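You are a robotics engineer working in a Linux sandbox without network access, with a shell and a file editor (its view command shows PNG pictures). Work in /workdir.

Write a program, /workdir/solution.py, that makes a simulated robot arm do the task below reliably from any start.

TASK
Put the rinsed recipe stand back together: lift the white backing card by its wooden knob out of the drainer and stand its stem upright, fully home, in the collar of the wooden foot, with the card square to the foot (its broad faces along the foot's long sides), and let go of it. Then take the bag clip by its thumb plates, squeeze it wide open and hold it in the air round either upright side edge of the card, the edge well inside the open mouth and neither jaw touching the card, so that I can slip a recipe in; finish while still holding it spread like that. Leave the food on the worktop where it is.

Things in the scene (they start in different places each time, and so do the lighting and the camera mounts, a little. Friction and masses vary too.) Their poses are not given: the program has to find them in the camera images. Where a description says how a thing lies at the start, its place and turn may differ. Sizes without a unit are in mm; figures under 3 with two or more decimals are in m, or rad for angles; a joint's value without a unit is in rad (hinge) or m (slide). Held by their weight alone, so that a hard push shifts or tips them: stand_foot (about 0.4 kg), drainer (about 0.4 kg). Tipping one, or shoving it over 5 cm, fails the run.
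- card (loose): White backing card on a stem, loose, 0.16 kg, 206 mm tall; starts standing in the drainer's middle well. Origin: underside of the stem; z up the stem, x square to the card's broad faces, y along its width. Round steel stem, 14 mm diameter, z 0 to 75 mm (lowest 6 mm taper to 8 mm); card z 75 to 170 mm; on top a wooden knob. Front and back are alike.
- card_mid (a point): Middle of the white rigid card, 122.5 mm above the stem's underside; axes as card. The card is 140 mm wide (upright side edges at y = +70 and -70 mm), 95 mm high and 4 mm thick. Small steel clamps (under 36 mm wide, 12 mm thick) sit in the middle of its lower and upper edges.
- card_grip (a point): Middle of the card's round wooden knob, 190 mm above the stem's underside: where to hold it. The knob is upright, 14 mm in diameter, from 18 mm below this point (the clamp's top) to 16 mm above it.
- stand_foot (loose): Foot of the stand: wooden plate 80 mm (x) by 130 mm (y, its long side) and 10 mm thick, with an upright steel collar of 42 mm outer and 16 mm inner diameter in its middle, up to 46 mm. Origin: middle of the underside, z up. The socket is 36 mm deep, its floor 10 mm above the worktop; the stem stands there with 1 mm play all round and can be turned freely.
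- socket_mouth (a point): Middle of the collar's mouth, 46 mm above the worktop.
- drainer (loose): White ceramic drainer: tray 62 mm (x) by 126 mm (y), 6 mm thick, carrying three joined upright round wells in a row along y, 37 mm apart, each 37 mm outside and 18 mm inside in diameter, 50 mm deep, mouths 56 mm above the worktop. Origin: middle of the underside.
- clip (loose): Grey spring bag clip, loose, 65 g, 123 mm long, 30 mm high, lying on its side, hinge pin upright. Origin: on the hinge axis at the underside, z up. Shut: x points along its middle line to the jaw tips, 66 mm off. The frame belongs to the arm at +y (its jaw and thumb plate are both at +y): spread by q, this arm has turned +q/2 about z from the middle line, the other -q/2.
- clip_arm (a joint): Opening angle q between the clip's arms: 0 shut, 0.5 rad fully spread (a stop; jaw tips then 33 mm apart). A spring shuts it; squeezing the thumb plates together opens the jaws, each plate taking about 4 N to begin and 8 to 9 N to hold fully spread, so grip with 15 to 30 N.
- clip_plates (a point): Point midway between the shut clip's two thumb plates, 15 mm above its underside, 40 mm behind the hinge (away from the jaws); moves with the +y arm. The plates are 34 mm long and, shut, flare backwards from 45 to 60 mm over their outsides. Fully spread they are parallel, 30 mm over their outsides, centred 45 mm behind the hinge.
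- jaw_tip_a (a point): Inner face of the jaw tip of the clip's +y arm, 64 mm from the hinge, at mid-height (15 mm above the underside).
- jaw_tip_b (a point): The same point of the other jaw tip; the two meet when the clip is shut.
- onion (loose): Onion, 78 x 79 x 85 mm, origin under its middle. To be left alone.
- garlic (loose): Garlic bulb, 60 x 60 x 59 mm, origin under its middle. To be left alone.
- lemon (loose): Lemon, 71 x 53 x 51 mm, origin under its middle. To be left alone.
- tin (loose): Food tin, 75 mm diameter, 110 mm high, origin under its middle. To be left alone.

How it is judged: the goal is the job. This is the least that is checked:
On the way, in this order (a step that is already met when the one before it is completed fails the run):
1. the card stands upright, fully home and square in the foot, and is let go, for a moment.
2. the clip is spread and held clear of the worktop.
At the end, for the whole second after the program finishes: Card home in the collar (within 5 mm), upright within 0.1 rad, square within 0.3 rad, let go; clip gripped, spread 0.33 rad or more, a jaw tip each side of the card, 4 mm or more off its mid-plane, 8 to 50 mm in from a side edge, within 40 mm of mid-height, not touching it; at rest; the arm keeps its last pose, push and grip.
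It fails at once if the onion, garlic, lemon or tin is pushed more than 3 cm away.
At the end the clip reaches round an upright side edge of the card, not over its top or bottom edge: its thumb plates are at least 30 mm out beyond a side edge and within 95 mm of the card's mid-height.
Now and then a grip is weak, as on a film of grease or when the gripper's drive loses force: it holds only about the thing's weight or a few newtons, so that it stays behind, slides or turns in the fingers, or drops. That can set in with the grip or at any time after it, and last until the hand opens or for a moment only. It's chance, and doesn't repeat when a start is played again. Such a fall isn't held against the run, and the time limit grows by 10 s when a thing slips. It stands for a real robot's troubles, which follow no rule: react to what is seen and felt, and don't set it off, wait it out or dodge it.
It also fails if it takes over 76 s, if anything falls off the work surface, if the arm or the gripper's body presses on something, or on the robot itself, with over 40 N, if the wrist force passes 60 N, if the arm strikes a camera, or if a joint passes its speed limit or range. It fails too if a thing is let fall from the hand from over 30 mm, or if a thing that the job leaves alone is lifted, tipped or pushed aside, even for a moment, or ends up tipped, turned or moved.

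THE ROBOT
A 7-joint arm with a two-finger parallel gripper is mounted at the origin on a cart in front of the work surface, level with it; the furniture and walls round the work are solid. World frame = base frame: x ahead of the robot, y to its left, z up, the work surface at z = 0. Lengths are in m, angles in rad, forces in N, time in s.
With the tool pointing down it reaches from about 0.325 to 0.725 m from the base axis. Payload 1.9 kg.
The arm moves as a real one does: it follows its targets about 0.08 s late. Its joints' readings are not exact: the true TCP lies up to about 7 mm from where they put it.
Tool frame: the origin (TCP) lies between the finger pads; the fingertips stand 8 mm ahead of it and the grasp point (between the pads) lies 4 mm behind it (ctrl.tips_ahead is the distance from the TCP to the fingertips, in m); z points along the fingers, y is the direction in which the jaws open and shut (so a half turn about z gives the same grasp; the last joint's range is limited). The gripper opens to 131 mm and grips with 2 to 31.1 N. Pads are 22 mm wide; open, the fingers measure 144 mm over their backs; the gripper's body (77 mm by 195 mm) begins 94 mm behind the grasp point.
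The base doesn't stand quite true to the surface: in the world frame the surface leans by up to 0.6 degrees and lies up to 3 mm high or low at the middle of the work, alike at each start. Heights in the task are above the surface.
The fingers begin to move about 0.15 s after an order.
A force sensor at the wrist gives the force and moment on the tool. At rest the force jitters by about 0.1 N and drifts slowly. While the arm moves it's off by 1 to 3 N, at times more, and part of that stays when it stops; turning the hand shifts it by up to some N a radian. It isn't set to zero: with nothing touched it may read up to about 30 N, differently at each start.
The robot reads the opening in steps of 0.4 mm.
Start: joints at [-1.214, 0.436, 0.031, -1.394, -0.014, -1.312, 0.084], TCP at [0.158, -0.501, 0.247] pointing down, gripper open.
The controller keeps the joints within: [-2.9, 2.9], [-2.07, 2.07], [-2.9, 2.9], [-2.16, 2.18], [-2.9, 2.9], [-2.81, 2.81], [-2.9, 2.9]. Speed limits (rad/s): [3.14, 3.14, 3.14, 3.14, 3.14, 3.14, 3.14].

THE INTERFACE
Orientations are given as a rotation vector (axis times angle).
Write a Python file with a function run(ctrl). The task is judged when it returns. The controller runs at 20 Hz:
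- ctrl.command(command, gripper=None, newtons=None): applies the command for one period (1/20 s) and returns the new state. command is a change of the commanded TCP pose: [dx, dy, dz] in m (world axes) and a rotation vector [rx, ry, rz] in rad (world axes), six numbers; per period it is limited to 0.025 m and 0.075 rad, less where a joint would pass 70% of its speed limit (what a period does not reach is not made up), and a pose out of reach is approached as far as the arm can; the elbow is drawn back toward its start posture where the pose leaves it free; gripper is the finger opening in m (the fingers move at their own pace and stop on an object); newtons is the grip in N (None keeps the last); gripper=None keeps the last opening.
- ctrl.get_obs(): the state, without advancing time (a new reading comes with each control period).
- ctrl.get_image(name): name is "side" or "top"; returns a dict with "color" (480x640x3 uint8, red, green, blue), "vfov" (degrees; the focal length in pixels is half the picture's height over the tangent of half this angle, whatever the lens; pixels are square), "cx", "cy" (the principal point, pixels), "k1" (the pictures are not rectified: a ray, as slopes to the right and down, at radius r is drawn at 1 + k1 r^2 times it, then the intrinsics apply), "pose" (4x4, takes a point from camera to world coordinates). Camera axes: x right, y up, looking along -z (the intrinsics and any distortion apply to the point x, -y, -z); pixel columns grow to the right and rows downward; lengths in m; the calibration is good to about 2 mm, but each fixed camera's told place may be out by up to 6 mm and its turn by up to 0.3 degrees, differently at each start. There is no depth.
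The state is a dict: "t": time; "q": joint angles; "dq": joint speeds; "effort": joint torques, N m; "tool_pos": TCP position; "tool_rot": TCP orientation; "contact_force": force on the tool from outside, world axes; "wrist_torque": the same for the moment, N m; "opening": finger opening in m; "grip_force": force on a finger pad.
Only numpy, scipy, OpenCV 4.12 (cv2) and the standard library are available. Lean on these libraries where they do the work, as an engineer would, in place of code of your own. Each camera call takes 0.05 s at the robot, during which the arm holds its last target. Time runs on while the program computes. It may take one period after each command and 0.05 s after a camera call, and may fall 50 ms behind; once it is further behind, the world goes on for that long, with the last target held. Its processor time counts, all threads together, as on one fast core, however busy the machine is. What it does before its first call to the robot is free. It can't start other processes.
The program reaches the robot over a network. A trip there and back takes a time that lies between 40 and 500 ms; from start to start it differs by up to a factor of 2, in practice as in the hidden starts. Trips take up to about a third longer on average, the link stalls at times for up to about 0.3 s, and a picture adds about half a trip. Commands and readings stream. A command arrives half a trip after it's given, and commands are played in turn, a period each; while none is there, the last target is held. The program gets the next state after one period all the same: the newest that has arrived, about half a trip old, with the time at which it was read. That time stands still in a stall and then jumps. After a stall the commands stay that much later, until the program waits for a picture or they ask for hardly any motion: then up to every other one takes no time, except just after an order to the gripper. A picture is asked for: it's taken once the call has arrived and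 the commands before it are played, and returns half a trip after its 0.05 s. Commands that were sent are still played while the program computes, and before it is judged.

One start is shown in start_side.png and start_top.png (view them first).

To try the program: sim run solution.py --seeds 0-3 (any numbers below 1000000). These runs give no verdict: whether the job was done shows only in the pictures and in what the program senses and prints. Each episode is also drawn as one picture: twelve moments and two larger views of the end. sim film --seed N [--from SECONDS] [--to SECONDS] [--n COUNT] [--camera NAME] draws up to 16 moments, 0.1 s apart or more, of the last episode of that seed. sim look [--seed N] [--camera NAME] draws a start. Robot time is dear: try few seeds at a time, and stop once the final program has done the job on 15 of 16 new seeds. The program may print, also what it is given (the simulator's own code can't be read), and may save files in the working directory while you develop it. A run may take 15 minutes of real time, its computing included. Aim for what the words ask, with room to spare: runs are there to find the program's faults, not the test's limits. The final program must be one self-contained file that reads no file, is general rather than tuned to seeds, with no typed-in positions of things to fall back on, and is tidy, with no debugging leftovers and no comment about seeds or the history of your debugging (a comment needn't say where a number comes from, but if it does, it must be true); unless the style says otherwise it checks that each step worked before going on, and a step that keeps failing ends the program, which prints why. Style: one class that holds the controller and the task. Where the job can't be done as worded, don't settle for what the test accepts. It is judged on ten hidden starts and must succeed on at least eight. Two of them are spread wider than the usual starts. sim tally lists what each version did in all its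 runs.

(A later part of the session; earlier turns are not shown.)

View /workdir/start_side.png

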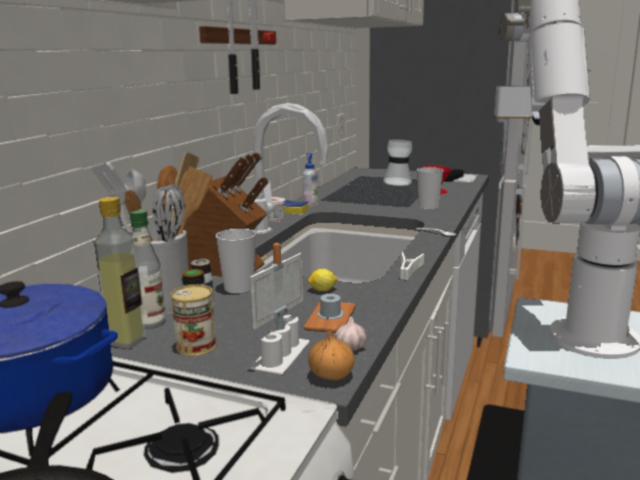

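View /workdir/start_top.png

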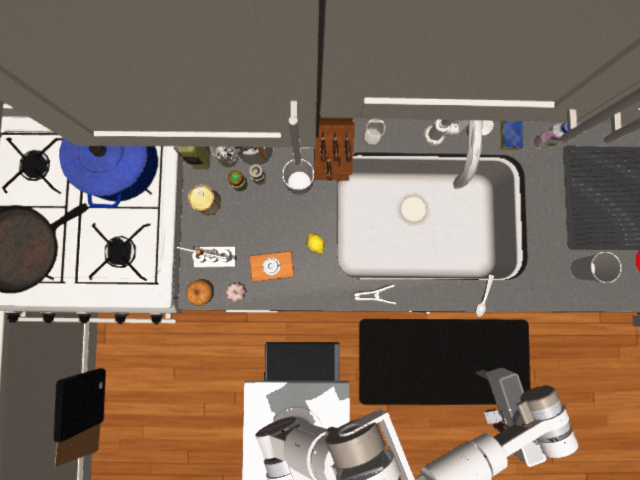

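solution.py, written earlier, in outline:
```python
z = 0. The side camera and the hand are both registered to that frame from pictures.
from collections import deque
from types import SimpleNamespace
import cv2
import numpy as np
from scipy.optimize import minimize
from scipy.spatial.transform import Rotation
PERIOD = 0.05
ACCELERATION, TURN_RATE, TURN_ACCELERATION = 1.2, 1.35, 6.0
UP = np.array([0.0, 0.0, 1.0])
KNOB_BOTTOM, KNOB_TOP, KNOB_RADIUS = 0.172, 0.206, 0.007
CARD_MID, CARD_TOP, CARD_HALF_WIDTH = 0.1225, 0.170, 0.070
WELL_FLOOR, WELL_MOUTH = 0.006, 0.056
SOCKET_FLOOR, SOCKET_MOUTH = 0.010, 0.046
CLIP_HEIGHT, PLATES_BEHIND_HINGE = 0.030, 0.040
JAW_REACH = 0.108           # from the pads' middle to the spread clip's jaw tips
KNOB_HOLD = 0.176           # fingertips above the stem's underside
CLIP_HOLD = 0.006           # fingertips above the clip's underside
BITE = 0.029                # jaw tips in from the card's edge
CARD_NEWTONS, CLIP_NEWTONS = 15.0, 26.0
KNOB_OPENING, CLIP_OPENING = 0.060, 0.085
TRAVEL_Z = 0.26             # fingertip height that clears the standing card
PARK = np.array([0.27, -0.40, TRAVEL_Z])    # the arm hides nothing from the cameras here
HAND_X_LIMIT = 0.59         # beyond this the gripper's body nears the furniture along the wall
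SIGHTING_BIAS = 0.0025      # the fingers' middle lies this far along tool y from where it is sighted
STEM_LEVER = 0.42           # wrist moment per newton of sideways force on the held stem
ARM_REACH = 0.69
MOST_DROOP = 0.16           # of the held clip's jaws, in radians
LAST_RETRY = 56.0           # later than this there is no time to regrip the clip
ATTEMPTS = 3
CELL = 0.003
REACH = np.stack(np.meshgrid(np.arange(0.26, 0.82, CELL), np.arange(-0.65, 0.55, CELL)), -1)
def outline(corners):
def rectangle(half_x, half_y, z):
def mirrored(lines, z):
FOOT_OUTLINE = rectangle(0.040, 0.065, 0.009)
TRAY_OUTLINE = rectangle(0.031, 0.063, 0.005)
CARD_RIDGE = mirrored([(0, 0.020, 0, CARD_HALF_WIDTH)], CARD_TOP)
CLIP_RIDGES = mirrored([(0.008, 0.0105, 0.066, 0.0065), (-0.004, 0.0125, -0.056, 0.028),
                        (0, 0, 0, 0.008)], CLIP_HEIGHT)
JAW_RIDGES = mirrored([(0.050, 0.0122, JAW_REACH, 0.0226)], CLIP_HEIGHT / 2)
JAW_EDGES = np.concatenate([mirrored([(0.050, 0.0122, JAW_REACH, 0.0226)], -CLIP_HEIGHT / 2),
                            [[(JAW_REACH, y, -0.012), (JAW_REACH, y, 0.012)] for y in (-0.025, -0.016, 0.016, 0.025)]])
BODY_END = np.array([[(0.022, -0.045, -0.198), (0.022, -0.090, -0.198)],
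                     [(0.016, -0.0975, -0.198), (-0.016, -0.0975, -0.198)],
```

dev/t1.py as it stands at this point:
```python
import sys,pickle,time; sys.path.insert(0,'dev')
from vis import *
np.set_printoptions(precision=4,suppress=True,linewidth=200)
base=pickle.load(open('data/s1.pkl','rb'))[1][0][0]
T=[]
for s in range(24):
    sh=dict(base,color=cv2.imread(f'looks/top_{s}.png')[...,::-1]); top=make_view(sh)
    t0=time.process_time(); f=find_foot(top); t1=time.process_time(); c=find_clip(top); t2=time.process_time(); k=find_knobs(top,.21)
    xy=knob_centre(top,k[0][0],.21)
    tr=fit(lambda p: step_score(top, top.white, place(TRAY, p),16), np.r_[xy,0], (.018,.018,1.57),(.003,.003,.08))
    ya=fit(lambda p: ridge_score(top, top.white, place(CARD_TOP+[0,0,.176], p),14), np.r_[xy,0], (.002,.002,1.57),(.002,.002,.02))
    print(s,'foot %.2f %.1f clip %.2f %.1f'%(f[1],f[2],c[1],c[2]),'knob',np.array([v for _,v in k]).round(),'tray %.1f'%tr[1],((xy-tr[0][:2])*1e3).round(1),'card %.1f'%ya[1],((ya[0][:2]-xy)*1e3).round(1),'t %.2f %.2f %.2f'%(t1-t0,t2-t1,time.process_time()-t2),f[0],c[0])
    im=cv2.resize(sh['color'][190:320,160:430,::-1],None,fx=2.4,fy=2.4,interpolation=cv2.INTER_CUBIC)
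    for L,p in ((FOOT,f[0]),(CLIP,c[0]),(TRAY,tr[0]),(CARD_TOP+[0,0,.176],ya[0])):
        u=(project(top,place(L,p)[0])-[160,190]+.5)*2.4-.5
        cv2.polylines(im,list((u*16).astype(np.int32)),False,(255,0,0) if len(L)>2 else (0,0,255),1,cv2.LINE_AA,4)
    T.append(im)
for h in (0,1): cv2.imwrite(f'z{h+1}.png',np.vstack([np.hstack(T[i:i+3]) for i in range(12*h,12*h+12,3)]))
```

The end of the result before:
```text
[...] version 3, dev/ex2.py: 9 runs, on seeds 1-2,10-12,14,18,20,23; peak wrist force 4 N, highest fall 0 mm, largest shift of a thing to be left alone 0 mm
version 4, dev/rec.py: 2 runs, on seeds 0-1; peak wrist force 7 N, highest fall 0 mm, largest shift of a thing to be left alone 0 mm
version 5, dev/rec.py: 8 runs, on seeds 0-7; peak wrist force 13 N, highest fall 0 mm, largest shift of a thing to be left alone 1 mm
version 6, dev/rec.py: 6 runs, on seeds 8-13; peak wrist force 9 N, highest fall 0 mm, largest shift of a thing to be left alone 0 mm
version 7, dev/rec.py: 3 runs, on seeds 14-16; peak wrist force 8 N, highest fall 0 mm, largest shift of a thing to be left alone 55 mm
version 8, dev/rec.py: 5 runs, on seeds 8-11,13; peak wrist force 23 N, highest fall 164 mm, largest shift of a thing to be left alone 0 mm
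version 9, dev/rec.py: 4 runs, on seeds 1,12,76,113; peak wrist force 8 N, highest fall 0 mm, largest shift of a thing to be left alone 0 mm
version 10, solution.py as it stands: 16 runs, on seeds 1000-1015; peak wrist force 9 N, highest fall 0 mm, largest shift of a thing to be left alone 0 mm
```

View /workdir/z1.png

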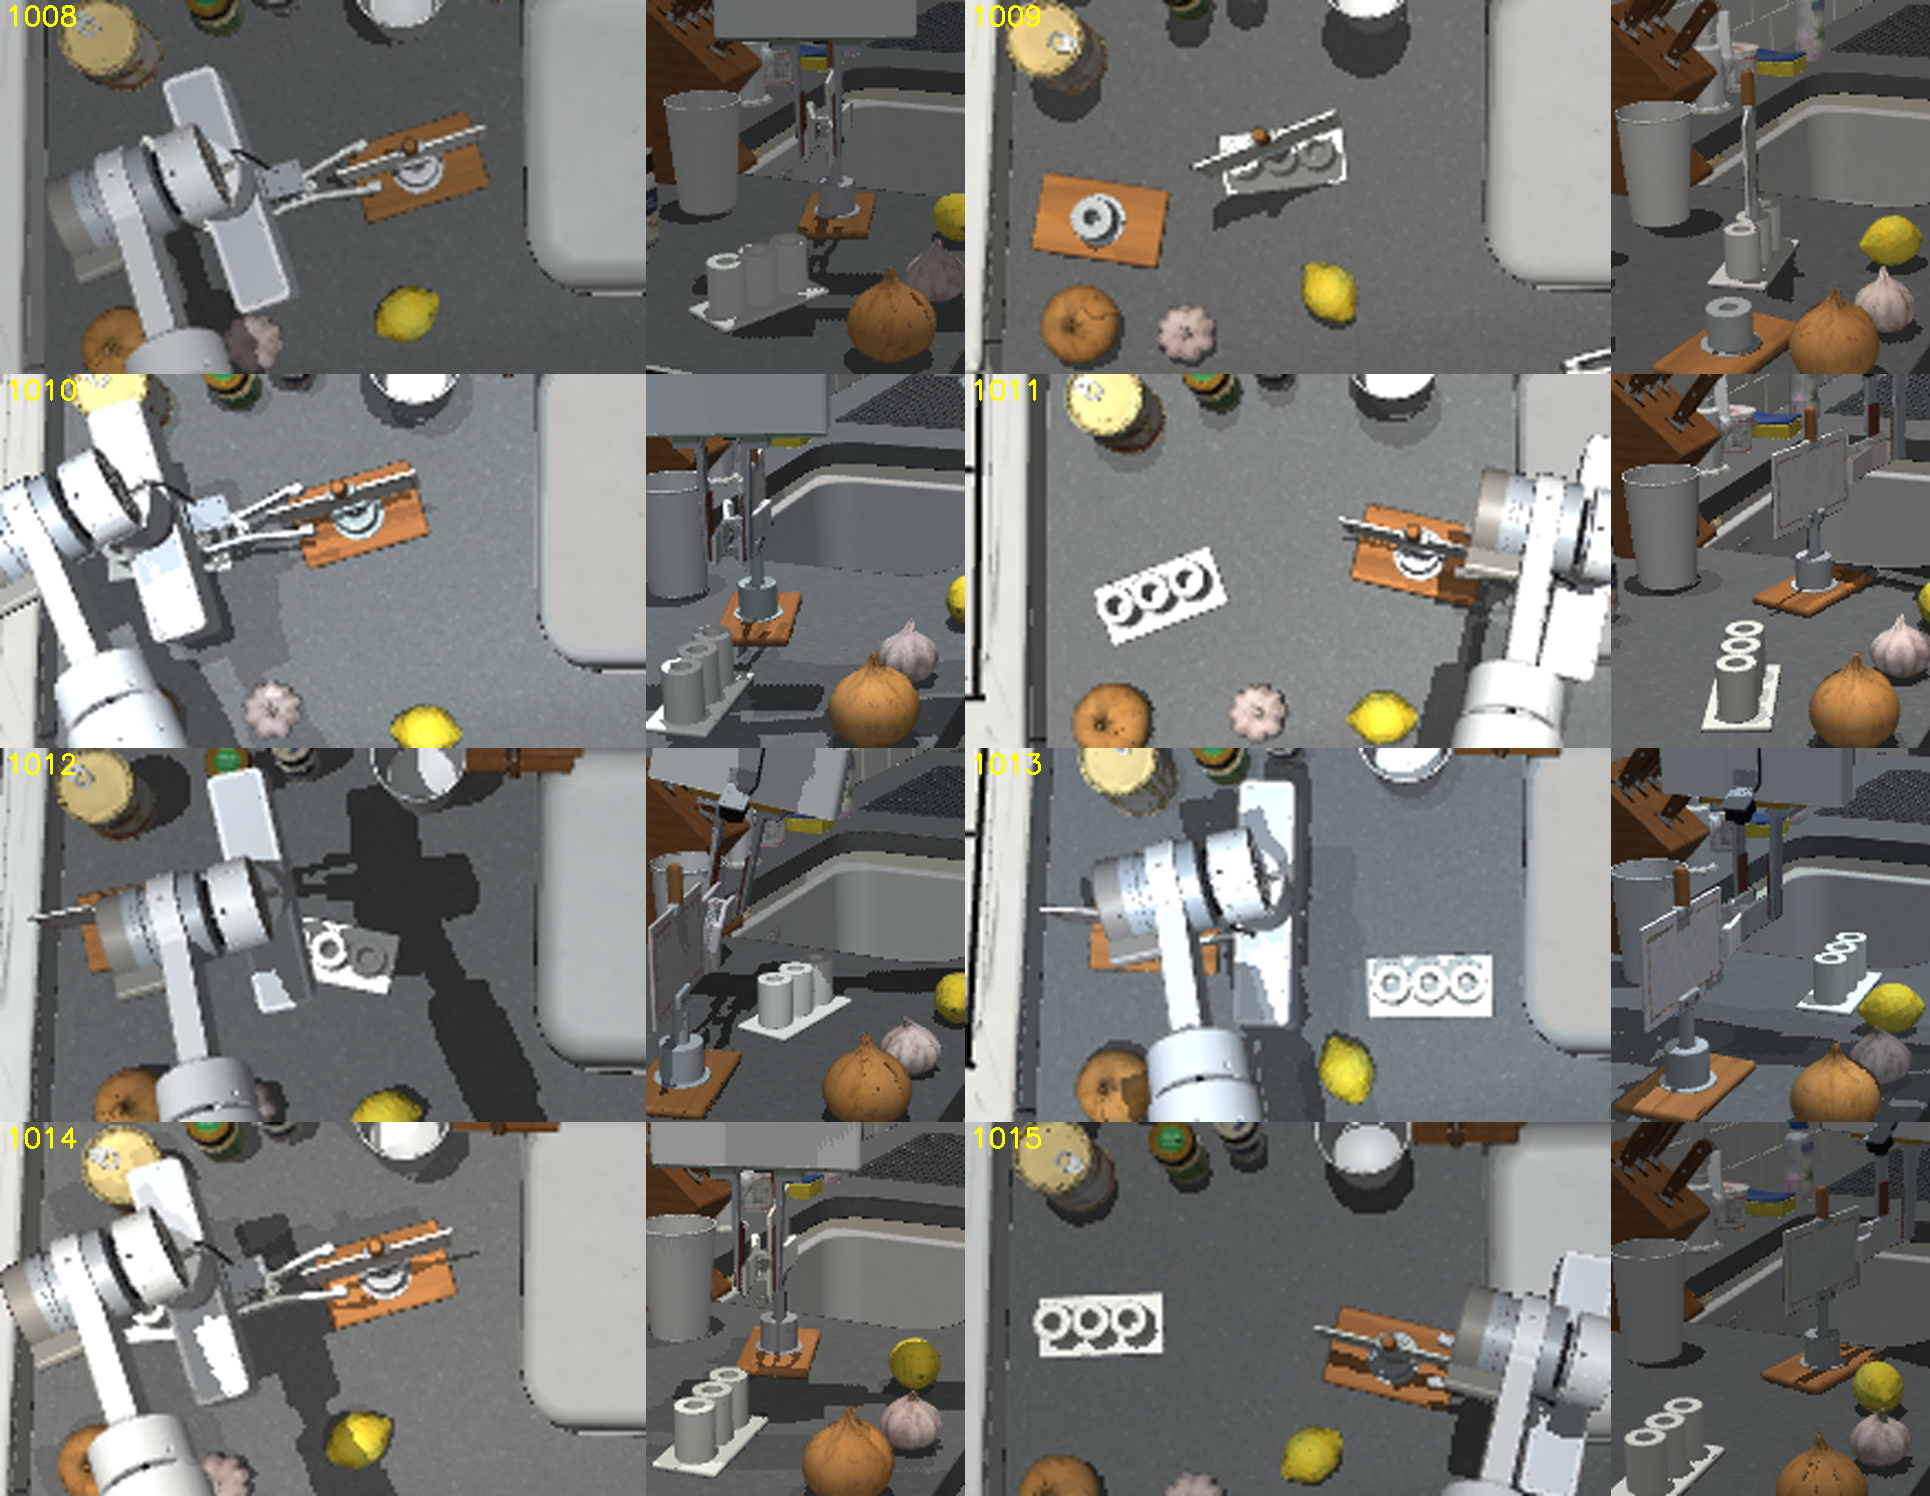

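```bash
cd /workdir; cp solution.py dev/solution_v10.py; for s in 1009 $(seq 120 259); do f=$(sim look --seed $s --camera top | awk '{print $2}'); mv $f looks/top_$s.png; done; cat > dev/t6.py <<'E'
import sys,pickle; sys.path.insert(0,'.')
from solution import *
import solution
np.set_printoptions(precision=3,suppress=True,linewidth=200)
base=pickle.load(open('data/s1.pkl','rb'))[1][0][0]
sc=[]; _fit=solution.fit
def f(*a): r=_fit(*a); sc.append(r); return r
solution.fit=f; out=[]
for s in [1009]+list(range(260)):
    sh=dict(base,color=cv2.imread(f'looks/top_{s}.png')[...,::-1]); top=make_view(sh,0); sc.clear()
    ft,c,k=find_foot(top),find_clip(top),find_card_in_drainer(top)
    if ft is None or c is None or k is None: print('FAIL',s,ft is None,c is None,k is None,sc)
    out.append((s,sh['color'],top,list(sc)))
S=np.array([[x[1] for x in o[3]] for o in out]); print(np.sort(S,0)[:8])
pickle.dump({o[0]:o[3] for o in out},open(sys.argv[1],'wb'))
T=[]
for i in list(np.argsort(S[:,2])[:12])+list(np.argsort(S[:,3])[:6]):
    s,col,top,r=out[i]; u0=np.round(project(top,np.r_[r[2][0][:2],.05])).astype(int)-[40,28]
    im=cv2.resize(col[u0[1]:u0[1]+56,u0[0]:u0[0]+80,::-1],None,fx=4,fy=4,interpolation=cv2.INTER_CUBIC)
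    for L,p,c in ((TRAY_OUTLINE,r[2][0],(255,0,0)),(CARD_RIDGE,r[3][0],(0,0,255))):
        cv2.polylines(im,list(((project(top,place(L,p)[0])-u0+.4)*64).astype(np.int32)),False,c,1,cv2.LINE_AA,4)
    cv2.putText(im,'%d %.1f %.1f'%(s,r[2][1],r[3][1]),(3,15),0,.55,(0,255,255),1); T.append(im)
cv2.imwrite('z1.png',np.vstack([np.hstack(T[i:i+6]) for i in (0,6,12)]))
E
python3 dev/t6.py data/old.pkl
```

View /workdir/z1.png

```text
FAIL 1009 True False False [(array([ 0.709,  0.335, -0.519]), np.float64(1.1445108652114868)), (array([ 0.386, -0.242,  1.753]), np.float64(7.332025527954102)), (array([0.587, 0.099, 0.093]), np.float64(5.02382230758667)), (array([0.589, 0.103, 0.355]), np.float64(7.070582389831543))]
FAIL 234 True False False [(array([ 0.69 ,  0.308, -0.594]), np.float64(1.4805485010147095)), (array([ 0.393, -0.202,  1.256]), np.float64(7.396357536315918)), (array([ 0.579,  0.043, -0.141]), np.float64(6.667233943939209)), (array([ 0.584,  0.04 , -0.439]), np.float64(4.218857765197754))]
[[1.145 4.632 3.964 3.246]
 [1.481 4.882 4.707 3.544]
 [5.946 5.359 4.928 3.559]
 [5.97  5.513 4.945 3.966]
 [5.978 5.828 5.024 4.03 ]
 [5.99  5.849 5.034 4.089]
 [6.009 5.871 5.074 4.109]
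 [6.027 5.875 5.128 4.117]]
```

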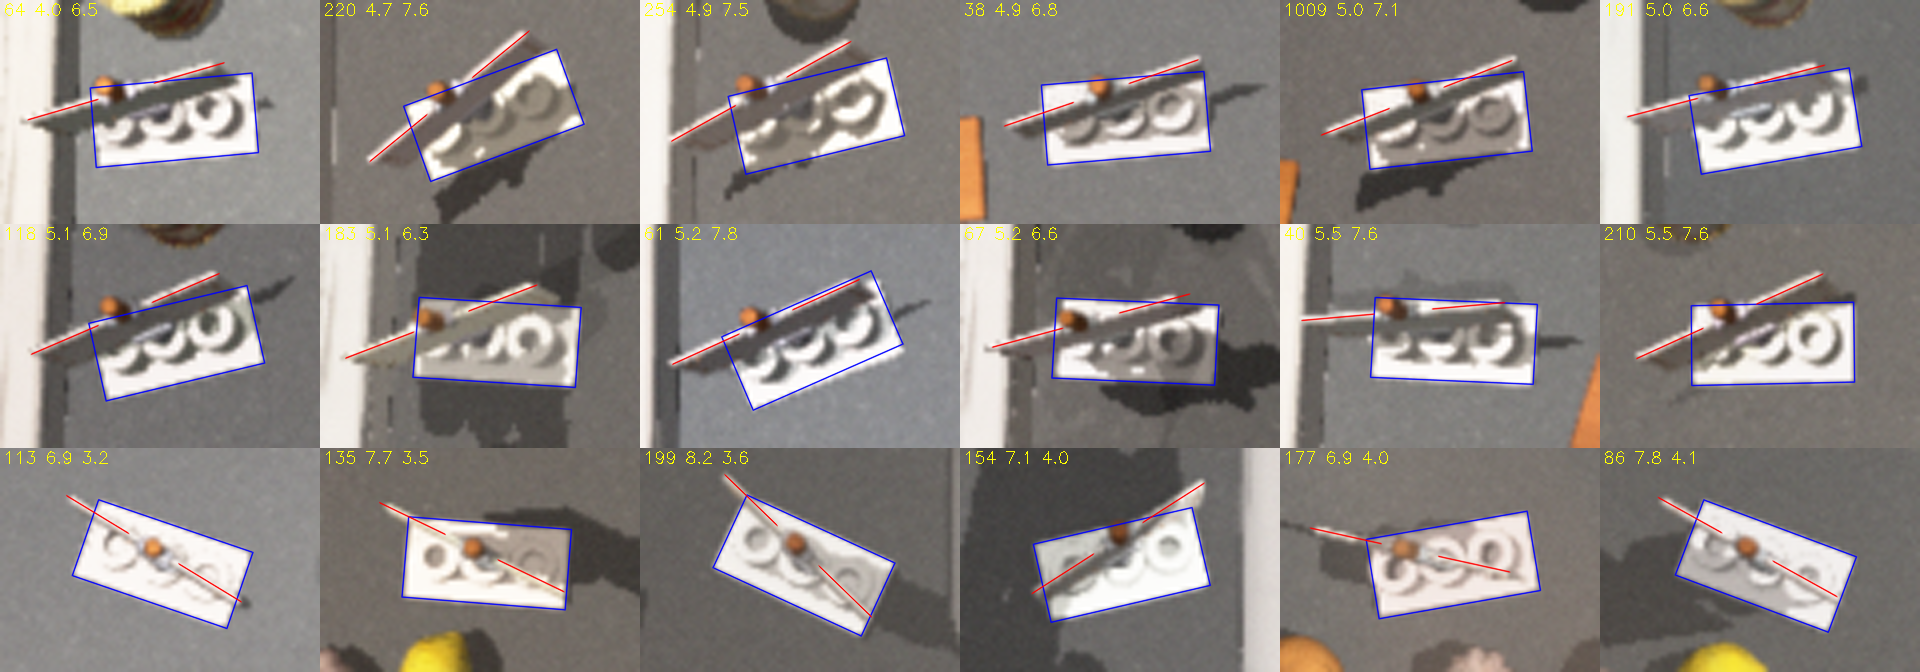

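```bash
cd /workdir && cat solution.py && cat dev/t6.py
```

```text
"""Stand the backing card in its foot, then hold the spread bag clip round the card's edge.

Everything is placed in a scene frame: the top camera's idea of the world, with the worktop at
z = 0. The side camera and the hand are both registered to that frame from pictures.
"""
from collections import deque
from types import SimpleNamespace

import cv2
import numpy as np
from scipy.optimize import minimize
from scipy.spatial.transform import Rotation

cv2.setNumThreads(1)

PERIOD = 0.05
ACCELERATION, TURN_RATE, TURN_ACCELERATION = 1.2, 1.35, 6.0
UP = np.array([0.0, 0.0, 1.0])

# Card heights count from the stem's underside, the others from the worktop.
KNOB_BOTTOM, KNOB_TOP, KNOB_RADIUS = 0.172, 0.206, 0.007
CARD_MID, CARD_TOP, CARD_HALF_WIDTH = 0.1225, 0.170, 0.070
WELL_FLOOR, WELL_MOUTH = 0.006, 0.056
SOCKET_FLOOR, SOCKET_MOUTH = 0.010, 0.046
CLIP_HEIGHT, PLATES_BEHIND_HINGE = 0.030, 0.040
JAW_REACH = 0.108           # from the pads' middle to the spread clip's jaw tips

KNOB_HOLD = 0.176           # fingertips above the stem's underside
CLIP_HOLD = 0.006           # fingertips above the clip's underside
BITE = 0.029                # jaw tips in from the card's edge
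CARD_NEWTONS, CLIP_NEWTONS = 15.0, 26.0
KNOB_OPENING, CLIP_OPENING = 0.060, 0.085
TRAVEL_Z = 0.26             # fingertip height that clears the standing card
PARK = np.array([0.27, -0.40, TRAVEL_Z])    # the arm hides nothing from the cameras here
HAND_X_LIMIT = 0.59         # beyond this the gripper's body nears the furniture along the wall
SIGHTING_BIAS = 0.0025      # the fingers' middle lies this far along tool y from where it is sighted
STEM_LEVER = 0.42           # wrist moment per newton of sideways force on the held stem
ARM_REACH = 0.69
MOST_DROOP = 0.16           # of the held clip's jaws, in radians
LAST_RETRY = 56.0           # later than this there is no time to regrip the clip
ATTEMPTS = 3

# Grid on which things are sought: the part of the worktop round the arm's reach.
CELL = 0.003
REACH = np.stack(np.meshgrid(np.arange(0.26, 0.82, CELL), np.arange(-0.65, 0.55, CELL)), -1)


def outline(corners):
    """Closed polygon as an array of lines."""
    corners = np.asarray(corners, float)
    return np.stack([corners, np.roll(corners, -1, 0)], 1)


def rectangle(half_x, half_y, z):
    return outline([(half_x, -half_y, z), (half_x, half_y, z), (-half_x, half_y, z), (-half_x, -half_y, z)])


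def mirrored(lines, z):
    """Lines (x0, y0, x1, y1) at height z, with their mirror images in the x axis."""
    return np.array([[(x0, s * y0, z), (x1, s * y1, z)] for s in (1, -1) for x0, y0, x1, y1 in lines])


# What the cameras see of each thing, in its own frame. Outlines run anticlockwise as seen.
FOOT_OUTLINE = rectangle(0.040, 0.065, 0.009)
TRAY_OUTLINE = rectangle(0.031, 0.063, 0.005)
CARD_RIDGE = mirrored([(0, 0.020, 0, CARD_HALF_WIDTH)], CARD_TOP)
CLIP_RIDGES = mirrored([(0.008, 0.0105, 0.066, 0.0065), (-0.004, 0.0125, -0.056, 0.028),
                        (0, 0, 0, 0.008)], CLIP_HEIGHT)
# The spread clip's jaws, from the middle of the thumb plates: top faces, lower edges and ends.
JAW_RIDGES = mirrored([(0.050, 0.0122, JAW_REACH, 0.0226)], CLIP_HEIGHT / 2)
JAW_EDGES = np.concatenate([mirrored([(0.050, 0.0122, JAW_REACH, 0.0226)], -CLIP_HEIGHT / 2),
                            [[(JAW_REACH, y, -0.012), (JAW_REACH, y, 0.012)] for y in (-0.025, -0.016, 0.016, 0.025)]])
# In the frame of the fingertips: one end of the gripper body's top, and that side's pad.
BODY_END = np.array([[(0.022, -0.045, -0.198), (0.022, -0.090, -0.198)],
                     [(0.016, -0.0975, -0.198), (-0.016, -0.0975, -0.198)],
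                     [(-0.022, -0.090, -0.198), (-0.022, -0.045, -0.198)]])
PAD_OUTLINE = outline([(0.011, 0, -0.063), (-0.011, 0, -0.063), (-0.011, 0, 0), (0.011, 0, 0)])


def wrap(angle, turn=2 * np.pi):
    return (angle + turn / 2) % turn - turn / 2


def heading(yaw):
    return np.array([np.cos(yaw), np.sin(yaw), 0.0])


def orientation(angles):
    """Hand orientation: pointing down, turned by (yaw, pitch about the closing direction, roll)."""
    return Rotation.from_euler("ZYX", np.add(angles, (0, 0, np.pi)))


def nearest(yaw, wanted):
    """Whichever of yaw and its half turn lies nearer to the wanted yaw."""
    return wanted + wrap(yaw - wanted, np.pi)


def bearing(point):
    return np.arctan2(point[1], point[0])


def place(lines, poses):
    """Copies of the lines at each planar pose (x, y, yaw)."""
    x, y, yaw = np.atleast_2d(poses).T[:, :, None, None]
    c, s = np.cos(yaw), np.sin(yaw)
    return np.stack([x + c * lines[..., 0] - s * lines[..., 1],
                     y + s * lines[..., 0] + c * lines[..., 1], 0 * x + lines[..., 2]], -1)


def make_view(shot, shift):
    """Camera model, and the picture as one channel per material."""
    r, g, b = cv2.split(shot["color"].astype(np.float32))
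    pose = np.asarray(shot["pose"])
    return SimpleNamespace(
        focal=0.5 * len(r) / np.tan(np.radians(shot["vfov"]) / 2),
        centre=np.array([shot["cx"], shot["cy"]]), k1=shot["k1"],
        axes=pose[:3, :3] * [1, -1, -1], eye=pose[:3, 3] + shift,
        grey=(r + g + b) / 3,
        white=np.minimum(np.minimum(r, g), b),
        wood=np.maximum(np.minimum(r - b, 2 * (r - g)), 0),
        maroon=np.maximum(r - g - 1.6 * np.maximum(g - b, 0), 0))


def project(view, points):
    local = (points - view.eye) @ view.axes
    ray = local[..., :2] / local[..., 2:]
    return view.centre + view.focal * ray * (1 + view.k1 * (ray ** 2).sum(-1, keepdims=True))


def sample(image, pixels):
    grid = pixels.reshape(len(pixels), -1, 2).astype(np.float32)
    return cv2.remap(image, grid, None, cv2.INTER_LINEAR).reshape(pixels.shape[:-1])


def plan(view, image, z, grid=REACH):
    """The image resampled on a horizontal plane."""
    return sample(image, project(view, np.dstack([grid, np.full(grid.shape[:2], z)])))


def across(view, image, lines, offsets, count=14):
    """Image values along each set of lines, at the given pixel offsets to their left."""
    ends = project(view, lines)
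    start, span = ends[..., :1, :], ends[..., 1:, :] - ends[..., :1, :]
    left = span[..., ::-1] * [1, -1] / (np.linalg.norm(span, axis=-1, keepdims=True) + 1e-9)
    along = start + span * ((np.arange(count) + 0.5) / count)[:, None]
    return [sample(image, along + offset * left) for offset in offsets]


def contrast(difference):
    """Mean contrast per set of lines, compressed so that no single strong edge dominates."""
    return (np.sign(difference) * (np.sqrt(np.abs(difference) + 4) - 2)).mean((1, 2))


def edge_score(view, image, lines):
    inside, outside = across(view, image, lines, (0.9, -0.9))
    return contrast(inside - outside)


def ridge_score(view, lines):
    left, middle, right = across(view, view.white, lines, (1.7, 0, -1.7))
    return (contrast(middle - left) + contrast(middle - right)) / 2


def fit(score, guess, reach, steps):
    """Maximise a vectorised score: a grid round the guess, then a local polish."""
    guess, steps = np.asarray(guess, float), np.asarray(steps, float)
    axes = [np.arange(-n, n + 1) for n in np.round(np.asarray(reach) / steps)]
    grid = np.stack(np.meshgrid(*axes, indexing="ij"), -1).reshape(-1, len(guess))
    best = grid[np.argmax(score(guess + grid * steps))]
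    simplex = best + 0.5 * np.vstack([np.zeros(len(guess)), np.eye(len(guess))])
    result = minimize(lambda x: -score((guess + x * steps)[None])[0], best, method="Nelder-Mead",
                      options=dict(initial_simplex=simplex, xatol=0.04, fatol=1.0, maxfev=120))
    return guess + result.x * steps, -result.fun


def sweep(picture, lines, yaws, filled=False):
    """Best planar pose of a drawn shape in a plan of the reach, and its correlation."""
    half = int(np.linalg.norm(lines[..., :2], axis=-1).max() / CELL) + 4
    # A faint chequer keeps blank regions from correlating with everything.
    picture = picture + np.indices(picture.shape).sum(0).astype(np.float32) % 2 * 0.02
    best = None, -1.0
    for yaw in yaws:
        drawn = np.round((place(lines, (0, 0, yaw))[0, ..., :2] / CELL + half) * 16).astype(np.int32)
        stencil = np.zeros((2 * half + 1, 2 * half + 1), np.uint8)
        if filled:
            cv2.fillPoly(stencil, [drawn[:, 0].copy()], 255, cv2.LINE_AA, 4)
        else:
            cv2.polylines(stencil, list(drawn), False, 255, 1, cv2.LINE_AA, 4)
        match = cv2.matchTemplate(picture, stencil.astype(np.float32), cv2.TM_CCOEFF_NORMED)
        _, value, _, (col, row) = cv2.minMaxLoc(match)
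        if value > best[1]:
            best = np.r_[REACH[row + half, col + half], yaw], value
    return best


def knob_outline(view, middle):
    """Silhouette of the upright knob."""
    sideways = np.cross(middle - view.eye, UP)
    sideways *= KNOB_RADIUS / np.linalg.norm(sideways)
    half = UP * (KNOB_TOP - KNOB_BOTTOM) / 2
    return outline(middle + np.array([sideways - half, sideways + half, half - sideways, -half - sideways]))


def find_foot(top):
    wooden = np.minimum(top.wood / (top.grey + 10), 0.5)
    pose, _ = sweep(plan(top, wooden, SOCKET_FLOOR), FOOT_OUTLINE, np.arange(-1.57, 1.57, 0.17), filled=True)
    pose, score = fit(lambda p: edge_score(top, top.wood, place(FOOT_OUTLINE, p)),
                      pose, (0.008, 0.008, 0.12), (0.002, 0.002, 0.03))
    return pose if score > 3.5 else None


def find_clip(top):
    thin = cv2.morphologyEx(np.log(top.white + 20), cv2.MORPH_TOPHAT, np.ones((5, 5), np.uint8))
    pose, match = sweep(plan(top, thin, CLIP_HEIGHT), CLIP_RIDGES, np.arange(-np.pi, np.pi, 0.13))
    pose, score = fit(lambda p: ridge_score(top, place(CLIP_RIDGES, p)),
                      pose, (0.006, 0.006, 0.08), (0.002, 0.002, 0.04))
    return pose if match > 0.45 and score > 3.5 else None


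def find_card_in_drainer(top):
    """The card's stem tip, knob and yaw, or None if it does not stand in the middle well."""
    z = WELL_FLOOR + KNOB_TOP - 0.003
    wood = plan(top, top.wood, z)
    ring = cv2.circle(np.zeros((15, 15), np.uint8), (7, 7), 6, 1)
    spots = cv2.GaussianBlur(wood, (0, 0), 1.3) - cv2.dilate(wood, ring)
    _, strength, _, (col, row) = cv2.minMaxLoc(spots)
    knob = REACH[row, col]
    window = np.stack(np.meshgrid(*[np.linspace(-0.014, 0.014, 29)] * 2), -1)
    for _ in range(2):
        weight = plan(top, top.wood, z, knob + window)
        weight = np.maximum(weight - 0.4 * weight.max(), 0) + 1e-6
        knob = np.average(knob + window, axis=(0, 1), weights=np.dstack([weight, weight]))
    tray, tray_score = fit(lambda p: edge_score(top, top.white, place(TRAY_OUTLINE, p)),
                           np.r_[knob, 0], (0.024, 0.024, 1.57), (0.003, 0.003, 0.08))
    ridge, ridge_strength = fit(lambda p: ridge_score(top, place(CARD_RIDGE + WELL_FLOOR * UP, p)),
                                np.r_[knob, 0], (0.004, 0.004, 1.57), (0.002, 0.002, 0.025))
    if strength < 15 or tray_score < 2.8 or ridge_strength < 2.0:
        return None
    return SimpleNamespace(tip=np.r_[tray[:2], WELL_FLOOR], yaw=ridge[2], in_foot=False, tray=tray,
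                           knob=np.r_[knob, WELL_FLOOR + (KNOB_BOTTOM + KNOB_TOP) / 2])


def find_card_in_foot(top, side, foot):
    """The card as it stands in the foot, with how far its knob is above home, or None."""
    ridge, strength = fit(lambda p: ridge_score(top, place(CARD_RIDGE + SOCKET_FLOOR * UP, p)),
                          foot, (0.014, 0.014, 1.57), (0.002, 0.002, 0.04))
    if strength < 3:
        return None
    knob = np.r_[ridge[:2], SOCKET_FLOOR + (KNOB_BOTTOM + KNOB_TOP) / 2]
    lines, plane = knob_outline(side, knob), side.axes[:, :2].T
    miss, score = fit(lambda p: edge_score(side, side.wood, lines + (p @ plane)[:, None, None]),
                      (0, 0), (0.01, 0.04), (0.002, 0.002))
    return SimpleNamespace(tip=np.r_[foot[:2], SOCKET_FLOOR], yaw=ridge[2], in_foot=True, knob=knob,
                           rise=-miss[1] if score > 2 else 0.0)


def held_clip_score(view, before, middle, rotations):
    """How well jaws with each orientation about the plates' middle explain what is new in the view."""
    ridges, edges = (middle + np.einsum("kij,sej->ksei", rotations.as_matrix(), lines)
                     for lines in (JAW_RIDGES, JAW_EDGES))
    change = view.grey - before.grey
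    crest, step = [], []
    for image in (view.grey, change):
        left, centre, right = across(view, image, ridges, (1.7, 0, -1.7))
        crest.append(np.maximum(centre - (left + right) / 2, 0))
        step.append(np.abs(np.subtract(*across(view, image, edges, (1, -1)))))
    step = np.minimum(*step)
    return contrast(np.minimum(*crest)) + contrast(step[:, :2]) + contrast(step[:, 2:])


class RecipeStand:
    """Holds the controller and carries out the task. Hand positions are of the fingertips."""

    def __init__(self, ctrl):
        self.ctrl = ctrl
        self.state = ctrl.get_obs()
        self.loads = deque(maxlen=6)    # latest wrist readings: force, then moment
        self.target = np.array(self.state["tool_pos"])
        self.angles = wrap(Rotation.from_rotvec(self.state["tool_rot"]).as_euler("ZYX") - (0, 0, np.pi))
        self.offset = np.zeros(3)       # scene position minus commanded position
        self.side_shift = np.zeros(3)   # correction to the side camera's told place
        self.foot = None

    # Motion

    @property
    def tips(self):
        return self.target + self.offset + orientation(self.angles).apply(self.ctrl.tips_ahead * UP)

    def step(self, shift=np.zeros(3), turn=np.zeros(3), opening=None, newtons=None):
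        rotation = orientation(self.angles + turn) * orientation(self.angles).inv()
        self.state = self.ctrl.command(np.r_[shift, rotation.as_rotvec()], opening, newtons)
        self.target, self.angles = self.target + shift, self.angles + turn
        self.loads.append(np.r_[self.state["contact_force"], self.state["wrist_torque"]])

    def hold(self, seconds):
        for _ in range(round(seconds / PERIOD)):
            self.step()

    def settle(self):
        """Wait for the hand to rest on its target, making up any motion the controller left out."""
        for _ in range(3):
            misses = deque(maxlen=3)
            for _ in range(30):
                self.step()
                misses.append(self.target - self.state["tool_pos"])
                if len(misses) == 3 and np.linalg.norm(misses[-1]) < 0.003 and np.ptp(misses, axis=0).max() < 0.0004:
                    return
            wanted = self.tips
            self.target = self.target - misses[-1]
            self.move(wanted, speed=0.05)
        raise RuntimeError("the arm does not reach its target")

    def move(self, tips, angles=None, speed=0.3, watch=lambda: True):
        """Smooth straight move. Brakes and returns False as soon as watch() does."""
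        angles = self.angles if angles is None else np.asarray(angles)
        shift = tips - self.offset - orientation(angles).apply(self.ctrl.tips_ahead * UP) - self.target
< truncated lines 318-390 >
...      (side.white, place(TRAY_OUTLINE, card.tray)[0])]
        miss, _ = fit(lambda p: sum(edge_score(side, image, lines + (p @ plane)[:, None, None])
                                    for image, lines in marks), (0, 0), (0.026, 0.026), (0.002, 0.002))
        self.side_shift = -miss @ plane
        return card, top, side

    def calibrate_hand(self, xy):
        """Find where the hand really is from its body (top camera) and a pad (side camera)."""
        self.step(opening=KNOB_OPENING)
        for yaw in (-1.92, -2.2, -1.6):
            self.travel(xy, yaw)
            self.settle()
            top, side = self.look("top", "side")
            body, pad = (self.tips + lines @ orientation(self.angles).as_matrix().T for lines in
                         (BODY_END, PAD_OUTLINE - [0, self.state["opening"] / 2, 0]))
            level, plane = np.eye(3)[:2], side.axes[:, :2].T
            on_top, body_score = fit(lambda p: edge_score(top, top.white, body + (p @ level)[:, None, None]),
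                                     (0, 0), (0.022, 0.022), (0.002, 0.002))
            on_side, pad_score = fit(lambda p: edge_score(side, side.maroon, pad + (p @ plane)[:, None, None]),
                                     (0, 0), (0.026, 0.026), (0.002, 0.002))
            rows, seen = [], []
            for view, lines, miss in ((top, body, on_top @ level), (side, pad, on_side @ plane)):
                ray = lines.mean((0, 1)) - view.eye
                rows.append(np.eye(3) - np.outer(ray, ray) / (ray @ ray))
                seen.append(rows[-1] @ miss)
            error, residual = np.linalg.lstsq(np.vstack(rows), np.concatenate(seen), rcond=None)[:2]
            if body_score > 3 and pad_score > 1 and np.sqrt(residual[0]) < 0.004:
                self.offset = self.offset + error + orientation(self.angles).apply([0, SIGHTING_BIAS, 0])
                return
        raise RuntimeError("the cameras do not agree on where the hand is")

    # The card

    def grip_card(self, card):
        """Grip the knob with the pads parallel to the card, and bring the card upright."""
        yaw = nearest(card.yaw + np.pi / 2, bearing(card.tip) - 0.85)     # within the last joint's range
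        lean = (card.knob - card.tip) @ heading(yaw) / (card.knob - card.tip)[2]
        grasp = card.tip - orientation((yaw, lean, 0)).apply(KNOB_HOLD * UP)
        self.step(opening=KNOB_OPENING)
        self.move(np.r_[grasp[:2], TRAVEL_Z - 0.015], (yaw, lean, 0), speed=0.4)
        if not self.lower(grasp[2], speed=0.1):
            return False
        self.set_fingers(0.0, CARD_NEWTONS)
        return self.holds_knob_firmly() and self.move(card.tip + (KNOB_HOLD + 0.003) * UP, (yaw, 0, 0))

    def knob_has_slid(self):
        """True if wood shows below the fingertips, where the clamp and the card should be."""
        side, = self.look("side")
        below = self.tips - np.outer(np.linspace(0.010, 0.013, 4), UP)
        pixels = project(side, below[None])
        return sample(side.wood, pixels).mean() > 0.3 * sample(side.grey, pixels).mean()

    def lift_card(self, card, z):
        """Lift the card to z, checking the grip while its stem is still in the hole."""
        foothold = card.tip[2] + KNOB_HOLD
        if (self.move(np.r_[self.tips[:2], foothold + 0.022], watch=self.holds_knob_firmly)
                and not self.knob_has_slid() and self.holds_knob_firmly()):
            return self.move(np.r_[self.tips[:2], z], speed=0.2, watch=self.holds_knob)
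        print("The knob is slipping: setting the card back.")
        self.lower(foothold, speed=0.025, limit=3.0)
        return False

    def feel_down(self, mouth_z, base):
        """Lower the stem, giving way sideways, until it stops. Returns its depth below the mouth."""
        socket = SOCKET_MOUTH - SOCKET_FLOOR
        depths = deque(maxlen=14)
        while self.holds_knob():
            load = self.loads[-1] - base
            ordered = mouth_z - self.tips[2]
            lead = self.state["tool_pos"][2] - self.target[2]
            depths.append(ordered - lead)
            if len(depths) == depths.maxlen and depths[-1] - depths[0] < 0.0015 and load[2] > 1.2:
                return depths[-1]
            if ordered > socket + 0.010:
                break
            careful = -0.004 < ordered < 0.007 or ordered > socket - 0.005
            speed, most_lead = (0.010, 0.003) if careful else (0.030, 0.009)
            if load[2] > 6:
                speed = -0.003
            elif load[2] > 2.5 or lead > most_lead:
                speed = 0.0
            sideways = np.array([-load[4], load[3]]) / STEM_LEVER * (ordered > -0.004)
            push = np.linalg.norm(sideways)
            give = sideways / (push + 1e-9) * np.clip(0.004 * (push - 0.1), 0, 0.003)
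            self.step(np.r_[give, -speed] * PERIOD)
        return None

    def insert_stem(self):
        """Put the stem into the socket, trying round about if it lands on the collar."""
        mouth_z = SOCKET_MOUTH + KNOB_HOLD
        self.settle()
        self.hold(0.15)
        base = np.mean(self.loads, 0)
        tries = [(0, 0), (0.006, 0), (0.006, 180), (0.006, 60), (0.006, 240), (0.006, 120), (0.006, 300),
                 (0.012, 0), (0.012, 180)]
        for distance, degrees in tries:
            aside = distance * heading(self.angles[0] + np.radians(degrees))
            self.move(np.r_[self.foot[:2], self.tips[2]] + aside)
            depth = self.feel_down(mouth_z, base)
            if depth is None or depth > 0.008:
                return
            print("The stem landed on the collar: trying beside it.")
            mouth_z -= min(depth, 0)
            self.move(np.r_[self.tips[:2], mouth_z + 0.005])
        raise RuntimeError("the stem does not find the socket")

    def stand_card(self, card):
        """One try at taking the card from where it stands to the foot."""
        carry_z = WELL_MOUTH + 0.025 + KNOB_HOLD
        if self.grip_card(card) and self.lift_card(card, carry_z):
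            square = nearest(self.foot[2] + np.pi / 2, self.angles[0]), 0, 0
            if self.move(np.r_[self.foot[:2], carry_z], square, speed=0.25, watch=self.holds_knob):
                self.insert_stem()

    def is_home(self, card):
        return (card.in_foot and abs(card.rise) < 0.006
                and abs(wrap(card.yaw - self.foot[2], np.pi)) < 0.12)

    # The clip

    def grip_clip(self, plates, jaws, card):
        """Come down on the thumb plates and squeeze them."""
        yaw = nearest(jaws, bearing(plates) - 0.6)
        card_line = card.tip + np.outer(np.linspace(-1, 1, 15), CARD_HALF_WIDTH * heading(card.yaw + np.pi / 2))
        x, y, _ = orientation((yaw, 0, 0)).inv().apply(card_line - plates).T
        if np.any((x > -0.060) & (x < 0.028) & (np.abs(y) < 0.105)):
            raise RuntimeError("the clip lies too near the card for the hand to reach it")
        self.step(opening=CLIP_OPENING)
        self.travel(plates, yaw)
        self.move(plates + (CLIP_HEIGHT + 0.012) * UP)
        if not self.lower(CLIP_HOLD, speed=0.045):
            return False
        self.set_fingers(0.0, CLIP_NEWTONS)
        return self.holds_clip_spread()

    def sight_clip(self, in_hand, before):
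        """How far the held clip is skewed and how far its jaws droop, from views with it absent."""
        hand = orientation(self.angles)
        middle = self.tips - hand.apply((CLIP_HEIGHT / 2 - CLIP_HOLD) * UP)
        pairs = list(zip(self.look(*before), before.values()))

        def score(p):
            rotations = hand * in_hand * Rotation.from_euler("ZY", p)
            return sum(held_clip_score(view, empty, middle, rotations) for view, empty in pairs)
        return fit(score, (0, 0.7), (0.075, 0.87), (0.015, 0.025))[0]

    def route_to_card(self, card, in_hand):
        """Legs (fingertips, angles, speed) that bring the open jaws round one edge of the card."""
        middle = card.tip + (card.knob - card.tip) * CARD_MID / (card.knob - card.tip)[2]
        reach, run_in = CARD_HALF_WIDTH - BITE + JAW_REACH, BITE + 0.025
        along = heading(nearest(card.yaw + np.pi / 2, bearing(middle - self.tips)))
        cramped = (middle - reach * along)[0] > max(HAND_X_LIMIT + 0.02, middle[0])
        other_edge = cramped and np.linalg.norm((middle + (reach + run_in) * along)[:2]) < ARM_REACH
        along = -along if other_edge else along
        plates = middle - reach * along
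        jaws = bearing((orientation(self.angles) * in_hand).apply([1, 0, 0]))
        yaw = wrap(self.angles[0] + bearing(along) - jaws)
        lean_back = np.clip((plates[0] - HAND_X_LIMIT) / 0.1, 0, 0.2)
        angles = yaw, 0, -np.sign(yaw) * lean_back
        goal = plates + orientation(angles).apply((CLIP_HEIGHT / 2 - CLIP_HOLD) * UP) + 0.004 * UP
        ready = goal - run_in * along
        if other_edge:
            legs = [(np.r_[self.tips[:2], TRAVEL_Z], self.angles), (np.r_[ready[:2], TRAVEL_Z], angles)]
        else:
            legs = [(self.tips - max((self.tips - ready) @ along, 0) * along, self.angles)]
        return [(*leg, 0.25) for leg in legs + [(ready, angles)]] + [(goal, angles, 0.08)]

    def put_clip_down(self, plates, jaws):
        """Lay the clip where it was, on an arc that levels it if its jaws droop."""
        def fingertips(droop):
            ahead = JAW_REACH * (1 - np.cos(droop)) + CLIP_HEIGHT / 2 * np.sin(droop)
            above = JAW_REACH * np.sin(droop) + CLIP_HEIGHT / 2 * (np.cos(droop) - 1)
            return plates + ahead * heading(jaws) + (CLIP_HOLD + above) * UP
        self.step(newtons=12.0)
        self.move(fingertips(1.4), speed=0.25)
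        for droop in 0.7 + 0.7 * np.cos(np.linspace(0, np.pi, 36)):
            self.step(fingertips(droop) - self.tips)
        self.hold(0.2)

    def carry_clip(self, card, in_hand, before, way_back):
        """Take the lifted clip to the card, noting the way back. False if it slips or droops."""
        skew, droop = self.sight_clip(in_hand, before)
        if droop > MOST_DROOP or not self.holds_clip_spread():
            return False
        for tips, angles, speed in self.route_to_card(card, in_hand * Rotation.from_euler("z", skew)):
            if not self.move(tips, angles, speed, watch=self.holds_clip_spread):
                return False
            way_back.append((tips, angles))
        _, droop = self.sight_clip(in_hand, {"side": before["side"]})
        if droop > MOST_DROOP and self.state["t"] > LAST_RETRY:
            raise RuntimeError("the clip seems to droop, and there is no time to regrip it")
        return droop <= MOST_DROOP and self.holds_clip_spread()

    def hold_clip(self, card, top, side):
        """One try at taking the clip and holding it spread round the card's edge."""
        clip = find_clip(top)
        if clip is None:
            raise RuntimeError("cannot see the clip lying on the worktop")
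        plates = np.r_[clip[:2], 0] - PLATES_BEHIND_HINGE * heading(clip[2])
        if not self.grip_clip(plates, clip[2], card):
            print("The clip did not spread.")
            return False
        in_hand = orientation(self.angles).inv() * Rotation.from_euler("z", clip[2])
        way_back = [(plates + CARD_MID * UP, self.angles)]
        if (self.move(*way_back[0], speed=0.2, watch=self.holds_clip_spread)
                and self.carry_clip(card, in_hand, {"top": top, "side": side}, way_back)):
            return True
        print("The clip is slipping: taking it back.")
        if all(self.move(*leg, speed=0.25, watch=self.holds_clip) for leg in reversed(way_back)):
            self.put_clip_down(plates, clip[2])
        return False

    # The task

    def let_go_and_look(self):
        """Open the hand, get out of the cameras' way, and find the foot and the card again."""
        self.set_fingers(CLIP_OPENING if self.holds_clip() else KNOB_OPENING)
        self.travel(PARK, np.clip(self.angles[0], -np.pi / 2, 0))
        top, side = self.look("top", "side")
        self.foot, _ = fit(lambda p: edge_score(top, top.wood, place(FOOT_OUTLINE, p)),
                           self.foot, (0.02, 0.02, 0.2), (0.002, 0.002, 0.04))
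        card = find_card_in_foot(top, side, self.foot) or find_card_in_drainer(top)
        if card is None:
            raise RuntimeError("the card stands neither in the foot nor in the drainer")
        return card, top, side

    def run(self):
        card, top, side = self.survey()
        self.calibrate_hand((card.tip[:2] + self.foot[:2]) / 2)
        card_tries = clip_tries = 0
        while True:
            if not self.is_home(card):
                card_tries += 1
                if card_tries > ATTEMPTS:
                    raise RuntimeError("the card will not stand home and square in the foot")
                print(f"{self.state['t']:.1f} s: standing the card in the foot, try {card_tries}.")
                self.stand_card(card)
            else:
                clip_tries += 1
                if clip_tries > ATTEMPTS:
                    raise RuntimeError("the clip will not stay spread and level in the hand")
                print(f"{self.state['t']:.1f} s: card is home; taking the clip, try {clip_tries}.")
                if self.hold_clip(card, top, side):
                    print(f"{self.state['t']:.1f} s: holding the clip spread round the card's edge.")
                    return
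            card, top, side = self.let_go_and_look()


def run(ctrl):
    try:
        RecipeStand(ctrl).run()
    except RuntimeError as reason:
        print(f"Stopped: {reason}.")
import sys,pickle; sys.path.insert(0,'.')
from solution import *
import solution
np.set_printoptions(precision=3,suppress=True,linewidth=200)
base=pickle.load(open('data/s1.pkl','rb'))[1][0][0]
sc=[]; _fit=solution.fit
def f(*a): r=_fit(*a); sc.append(r); return r
solution.fit=f; out=[]
for s in [1009]+list(range(260)):
    sh=dict(base,color=cv2.imread(f'looks/top_{s}.png')[...,::-1]); top=make_view(sh,0); sc.clear()
    ft,c,k=find_foot(top),find_clip(top),find_card_in_drainer(top)
    if ft is None or c is None or k is None: print('FAIL',s,ft is None,c is None,k is None,sc)
    out.append((s,sh['color'],top,list(sc)))
S=np.array([[x[1] for x in o[3]] for o in out]); print(np.sort(S,0)[:8])
pickle.dump({o[0]:o[3] for o in out},open(sys.argv[1],'wb'))
T=[]
for i in list(np.argsort(S[:,2])[:12])+list(np.argsort(S[:,3])[:6]):
    s,col,top,r=out[i]; u0=np.round(project(top,np.r_[r[2][0][:2],.05])).astype(int)-[40,28]
    im=cv2.resize(col[u0[1]:u0[1]+56,u0[0]:u0[0]+80,::-1],None,fx=4,fy=4,interpolation=cv2.INTER_CUBIC)
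    for L,p,c in ((TRAY_OUTLINE,r[2][0],(255,0,0)),(CARD_RIDGE,r[3][0],(0,0,255))):
        cv2.polylines(im,list(((project(top,place(L,p)[0])-u0+.4)*64).astype(np.int32)),False,c,1,cv2.LINE_AA,4)
    cv2.putText(im,'%d %.1f %.1f'%(s,r[2][1],r[3][1]),(3,15),0,.55,(0,255,255),1); T.append(im)
cv2.imwrite('z1.png',np.vstack([np.hstack(T[i:i+6]) for i in (0,6,12)]))
```

```bash
cd /workdir && python3 - <<'E'
s=open('solution.py').read()
s=s.replace('''def sweep(picture, lines, yaws, filled=False):
    """Best planar pose of a drawn shape in a plan of the reach, and its correlation."""''','''def sweep(picture, lines, yaws, hole=None):
    """Best planar pose of a drawn shape in a plan of the reach, and its correlation.

    Given a hole's radius, the lines are the outline of a filled shape with that hole in its middle.
    """''')
s=s.replace('''        if filled:
            cv2.fillPoly(stencil, [drawn[:, 0].copy()], 255, cv2.LINE_AA, 4)
''','''        if hole:
            cv2.fillPoly(stencil, [drawn[:, 0].copy()], 255, cv2.LINE_AA, 4)
            cv2.circle(stencil, (half, half), round(hole / CELL), 0, -1)
''')
s=s.replace("np.arange(-1.57, 1.57, 0.17), filled=True)","np.arange(-1.57, 1.57, 0.17), hole=0.024)")
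open('solution.py','w').write(s)
E
python3 dev/t6.py data/new.pkl; python3 - <<'E'
import pickle,numpy as np
a=pickle.load(open('/workdir/data/old.pkl','rb'));b=pickle.load(open('/workdir/data/new.pkl','rb'))
D=[]
for k in a:
    d=a[k][0][0]-b[k][0][0]; d[2]=(d[2]+np.pi/2)%np.pi-np.pi/2
    if np.abs(d[:2]).max()>.001 or abs(d[2])>.02: print(k,d,a[k][0][1],b[k][0][1])
E
sed -n 318,395p solution.py
```

```text
[[5.946 4.632 3.964 3.246]
 [5.97  4.882 4.707 3.544]
 [5.978 5.359 4.928 3.559]
 [5.99  5.513 4.945 3.966]
 [6.004 5.828 5.024 4.03 ]
 [6.027 5.849 5.034 4.089]
 [6.177 5.871 5.074 4.109]
 [6.188 5.875 5.128 4.117]]
1009 [ 0.18001794  0.05281216 -0.34933447] 1.1445108652114868 7.584517478942871
234 [ 0.18595713  0.04321526 -0.48157116] 1.4805485010147095 7.739741802215576
    def move(self, tips, angles=None, speed=0.3, watch=lambda: True):
        """Smooth straight move. Brakes and returns False as soon as watch() does."""
        angles = self.angles if angles is None else np.asarray(angles)
        shift = tips - self.offset - orientation(angles).apply(self.ctrl.tips_ahead * UP) - self.target
        turn = angles - self.angles
        distance, angle = np.linalg.norm(shift), np.linalg.norm(turn)
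        seconds = max(np.pi / 2 * max(distance / speed, angle / TURN_RATE),
                      np.pi * np.sqrt(max(distance / ACCELERATION, angle / TURN_ACCELERATION) / 2))
        parts = np.diff(-np.cos(np.linspace(0, np.pi, int(seconds / PERIOD) + 3)) / 2)
        for done, part in enumerate(parts, 1):
            self.step(part * shift, part * turn)
            if not watch():
                braking = np.linspace(part, 0, int(part * distance / PERIOD ** 2 / ACCELERATION) + 2)[1:-1]
                for slower, planned in zip(braking, parts[done:]):
                    self.step(min(slower, planned) * shift, min(slower, planned) * turn)
                return False
        return True

    def travel(self, xy, yaw):
        """Cross the worktop above everything on it."""
        if self.tips[2] < TRAVEL_Z - 0.03:
            self.move(np.r_[self.tips[:2], TRAVEL_Z - 0.02])
        self.move(np.r_[xy[:2], TRAVEL_Z], (yaw, 0, 0), speed=0.4)

    def lower(self, z, speed, limit=6.0):
        """Straight down to z; False if the hand meets something on the way."""
        self.settle()
        base = np.mean(self.loads, 0)
        free = lambda: self.state["contact_force"][2] - base[2] < limit
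        if not self.move(np.r_[self.tips[:2], z], speed=speed, watch=free):
            return False
        self.hold(0.3)
        return free()

    def set_fingers(self, opening, newtons=None):
        """Order an opening and wait until the fingers have reached it or closed on something."""
        self.step(opening=opening, newtons=newtons)
        readings = deque(maxlen=4)
        for _ in range(50):
            last = self.state["t"]
            self.step()
            if self.state["t"] > last:
                readings.append(self.state["opening"])
            gripping = opening == 0 and self.state["grip_force"] > 1.0
            there = gripping or abs(self.state["opening"] - opening) < 0.002
            if there and len(readings) == 4 and np.ptp(readings) < 0.0005:
                return

    def holds_knob(self):
        return 0.010 < self.state["opening"] < 0.018

    def holds_knob_firmly(self):
        return self.holds_knob() and self.state["grip_force"] > 0.7 * CARD_NEWTONS

    def holds_clip(self):
        return self.state["opening"] > 0.02

    def holds_clip_spread(self):
        return 0.026 < self.state["opening"] < 0.034 and self.state["grip_force"] > 0.6 * CLIP_NEWTONS

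    # Looking

    def look(self, *cameras):
        self.hold(0.2)
        shots = [self.ctrl.get_image(name) for name in cameras]
        self.step()
        return [make_view(shot, self.side_shift * (name == "side")) for name, shot in zip(cameras, shots)]

    def survey(self):
        """Find the foot and the card, and register the side camera to the top one."""
        top, side = self.look("top", "side")
        self.foot, card = find_foot(top), find_card_in_drainer(top)
        if self.foot is None or card is None:
            raise RuntimeError("cannot see the foot, or the card in the drainer")
        plane = side.axes[:, :2].T
        marks = [(side.wood, knob_outline(side, card.knob)), (side.wood, place(FOOT_OUTLINE, self.foot)[0]),
                 (side.white, place(TRAY_OUTLINE, card.tray)[0])]
        miss, _ = fit(lambda p: sum(edge_score(side, image, lines + (p @ plane)[:, None, None])
```

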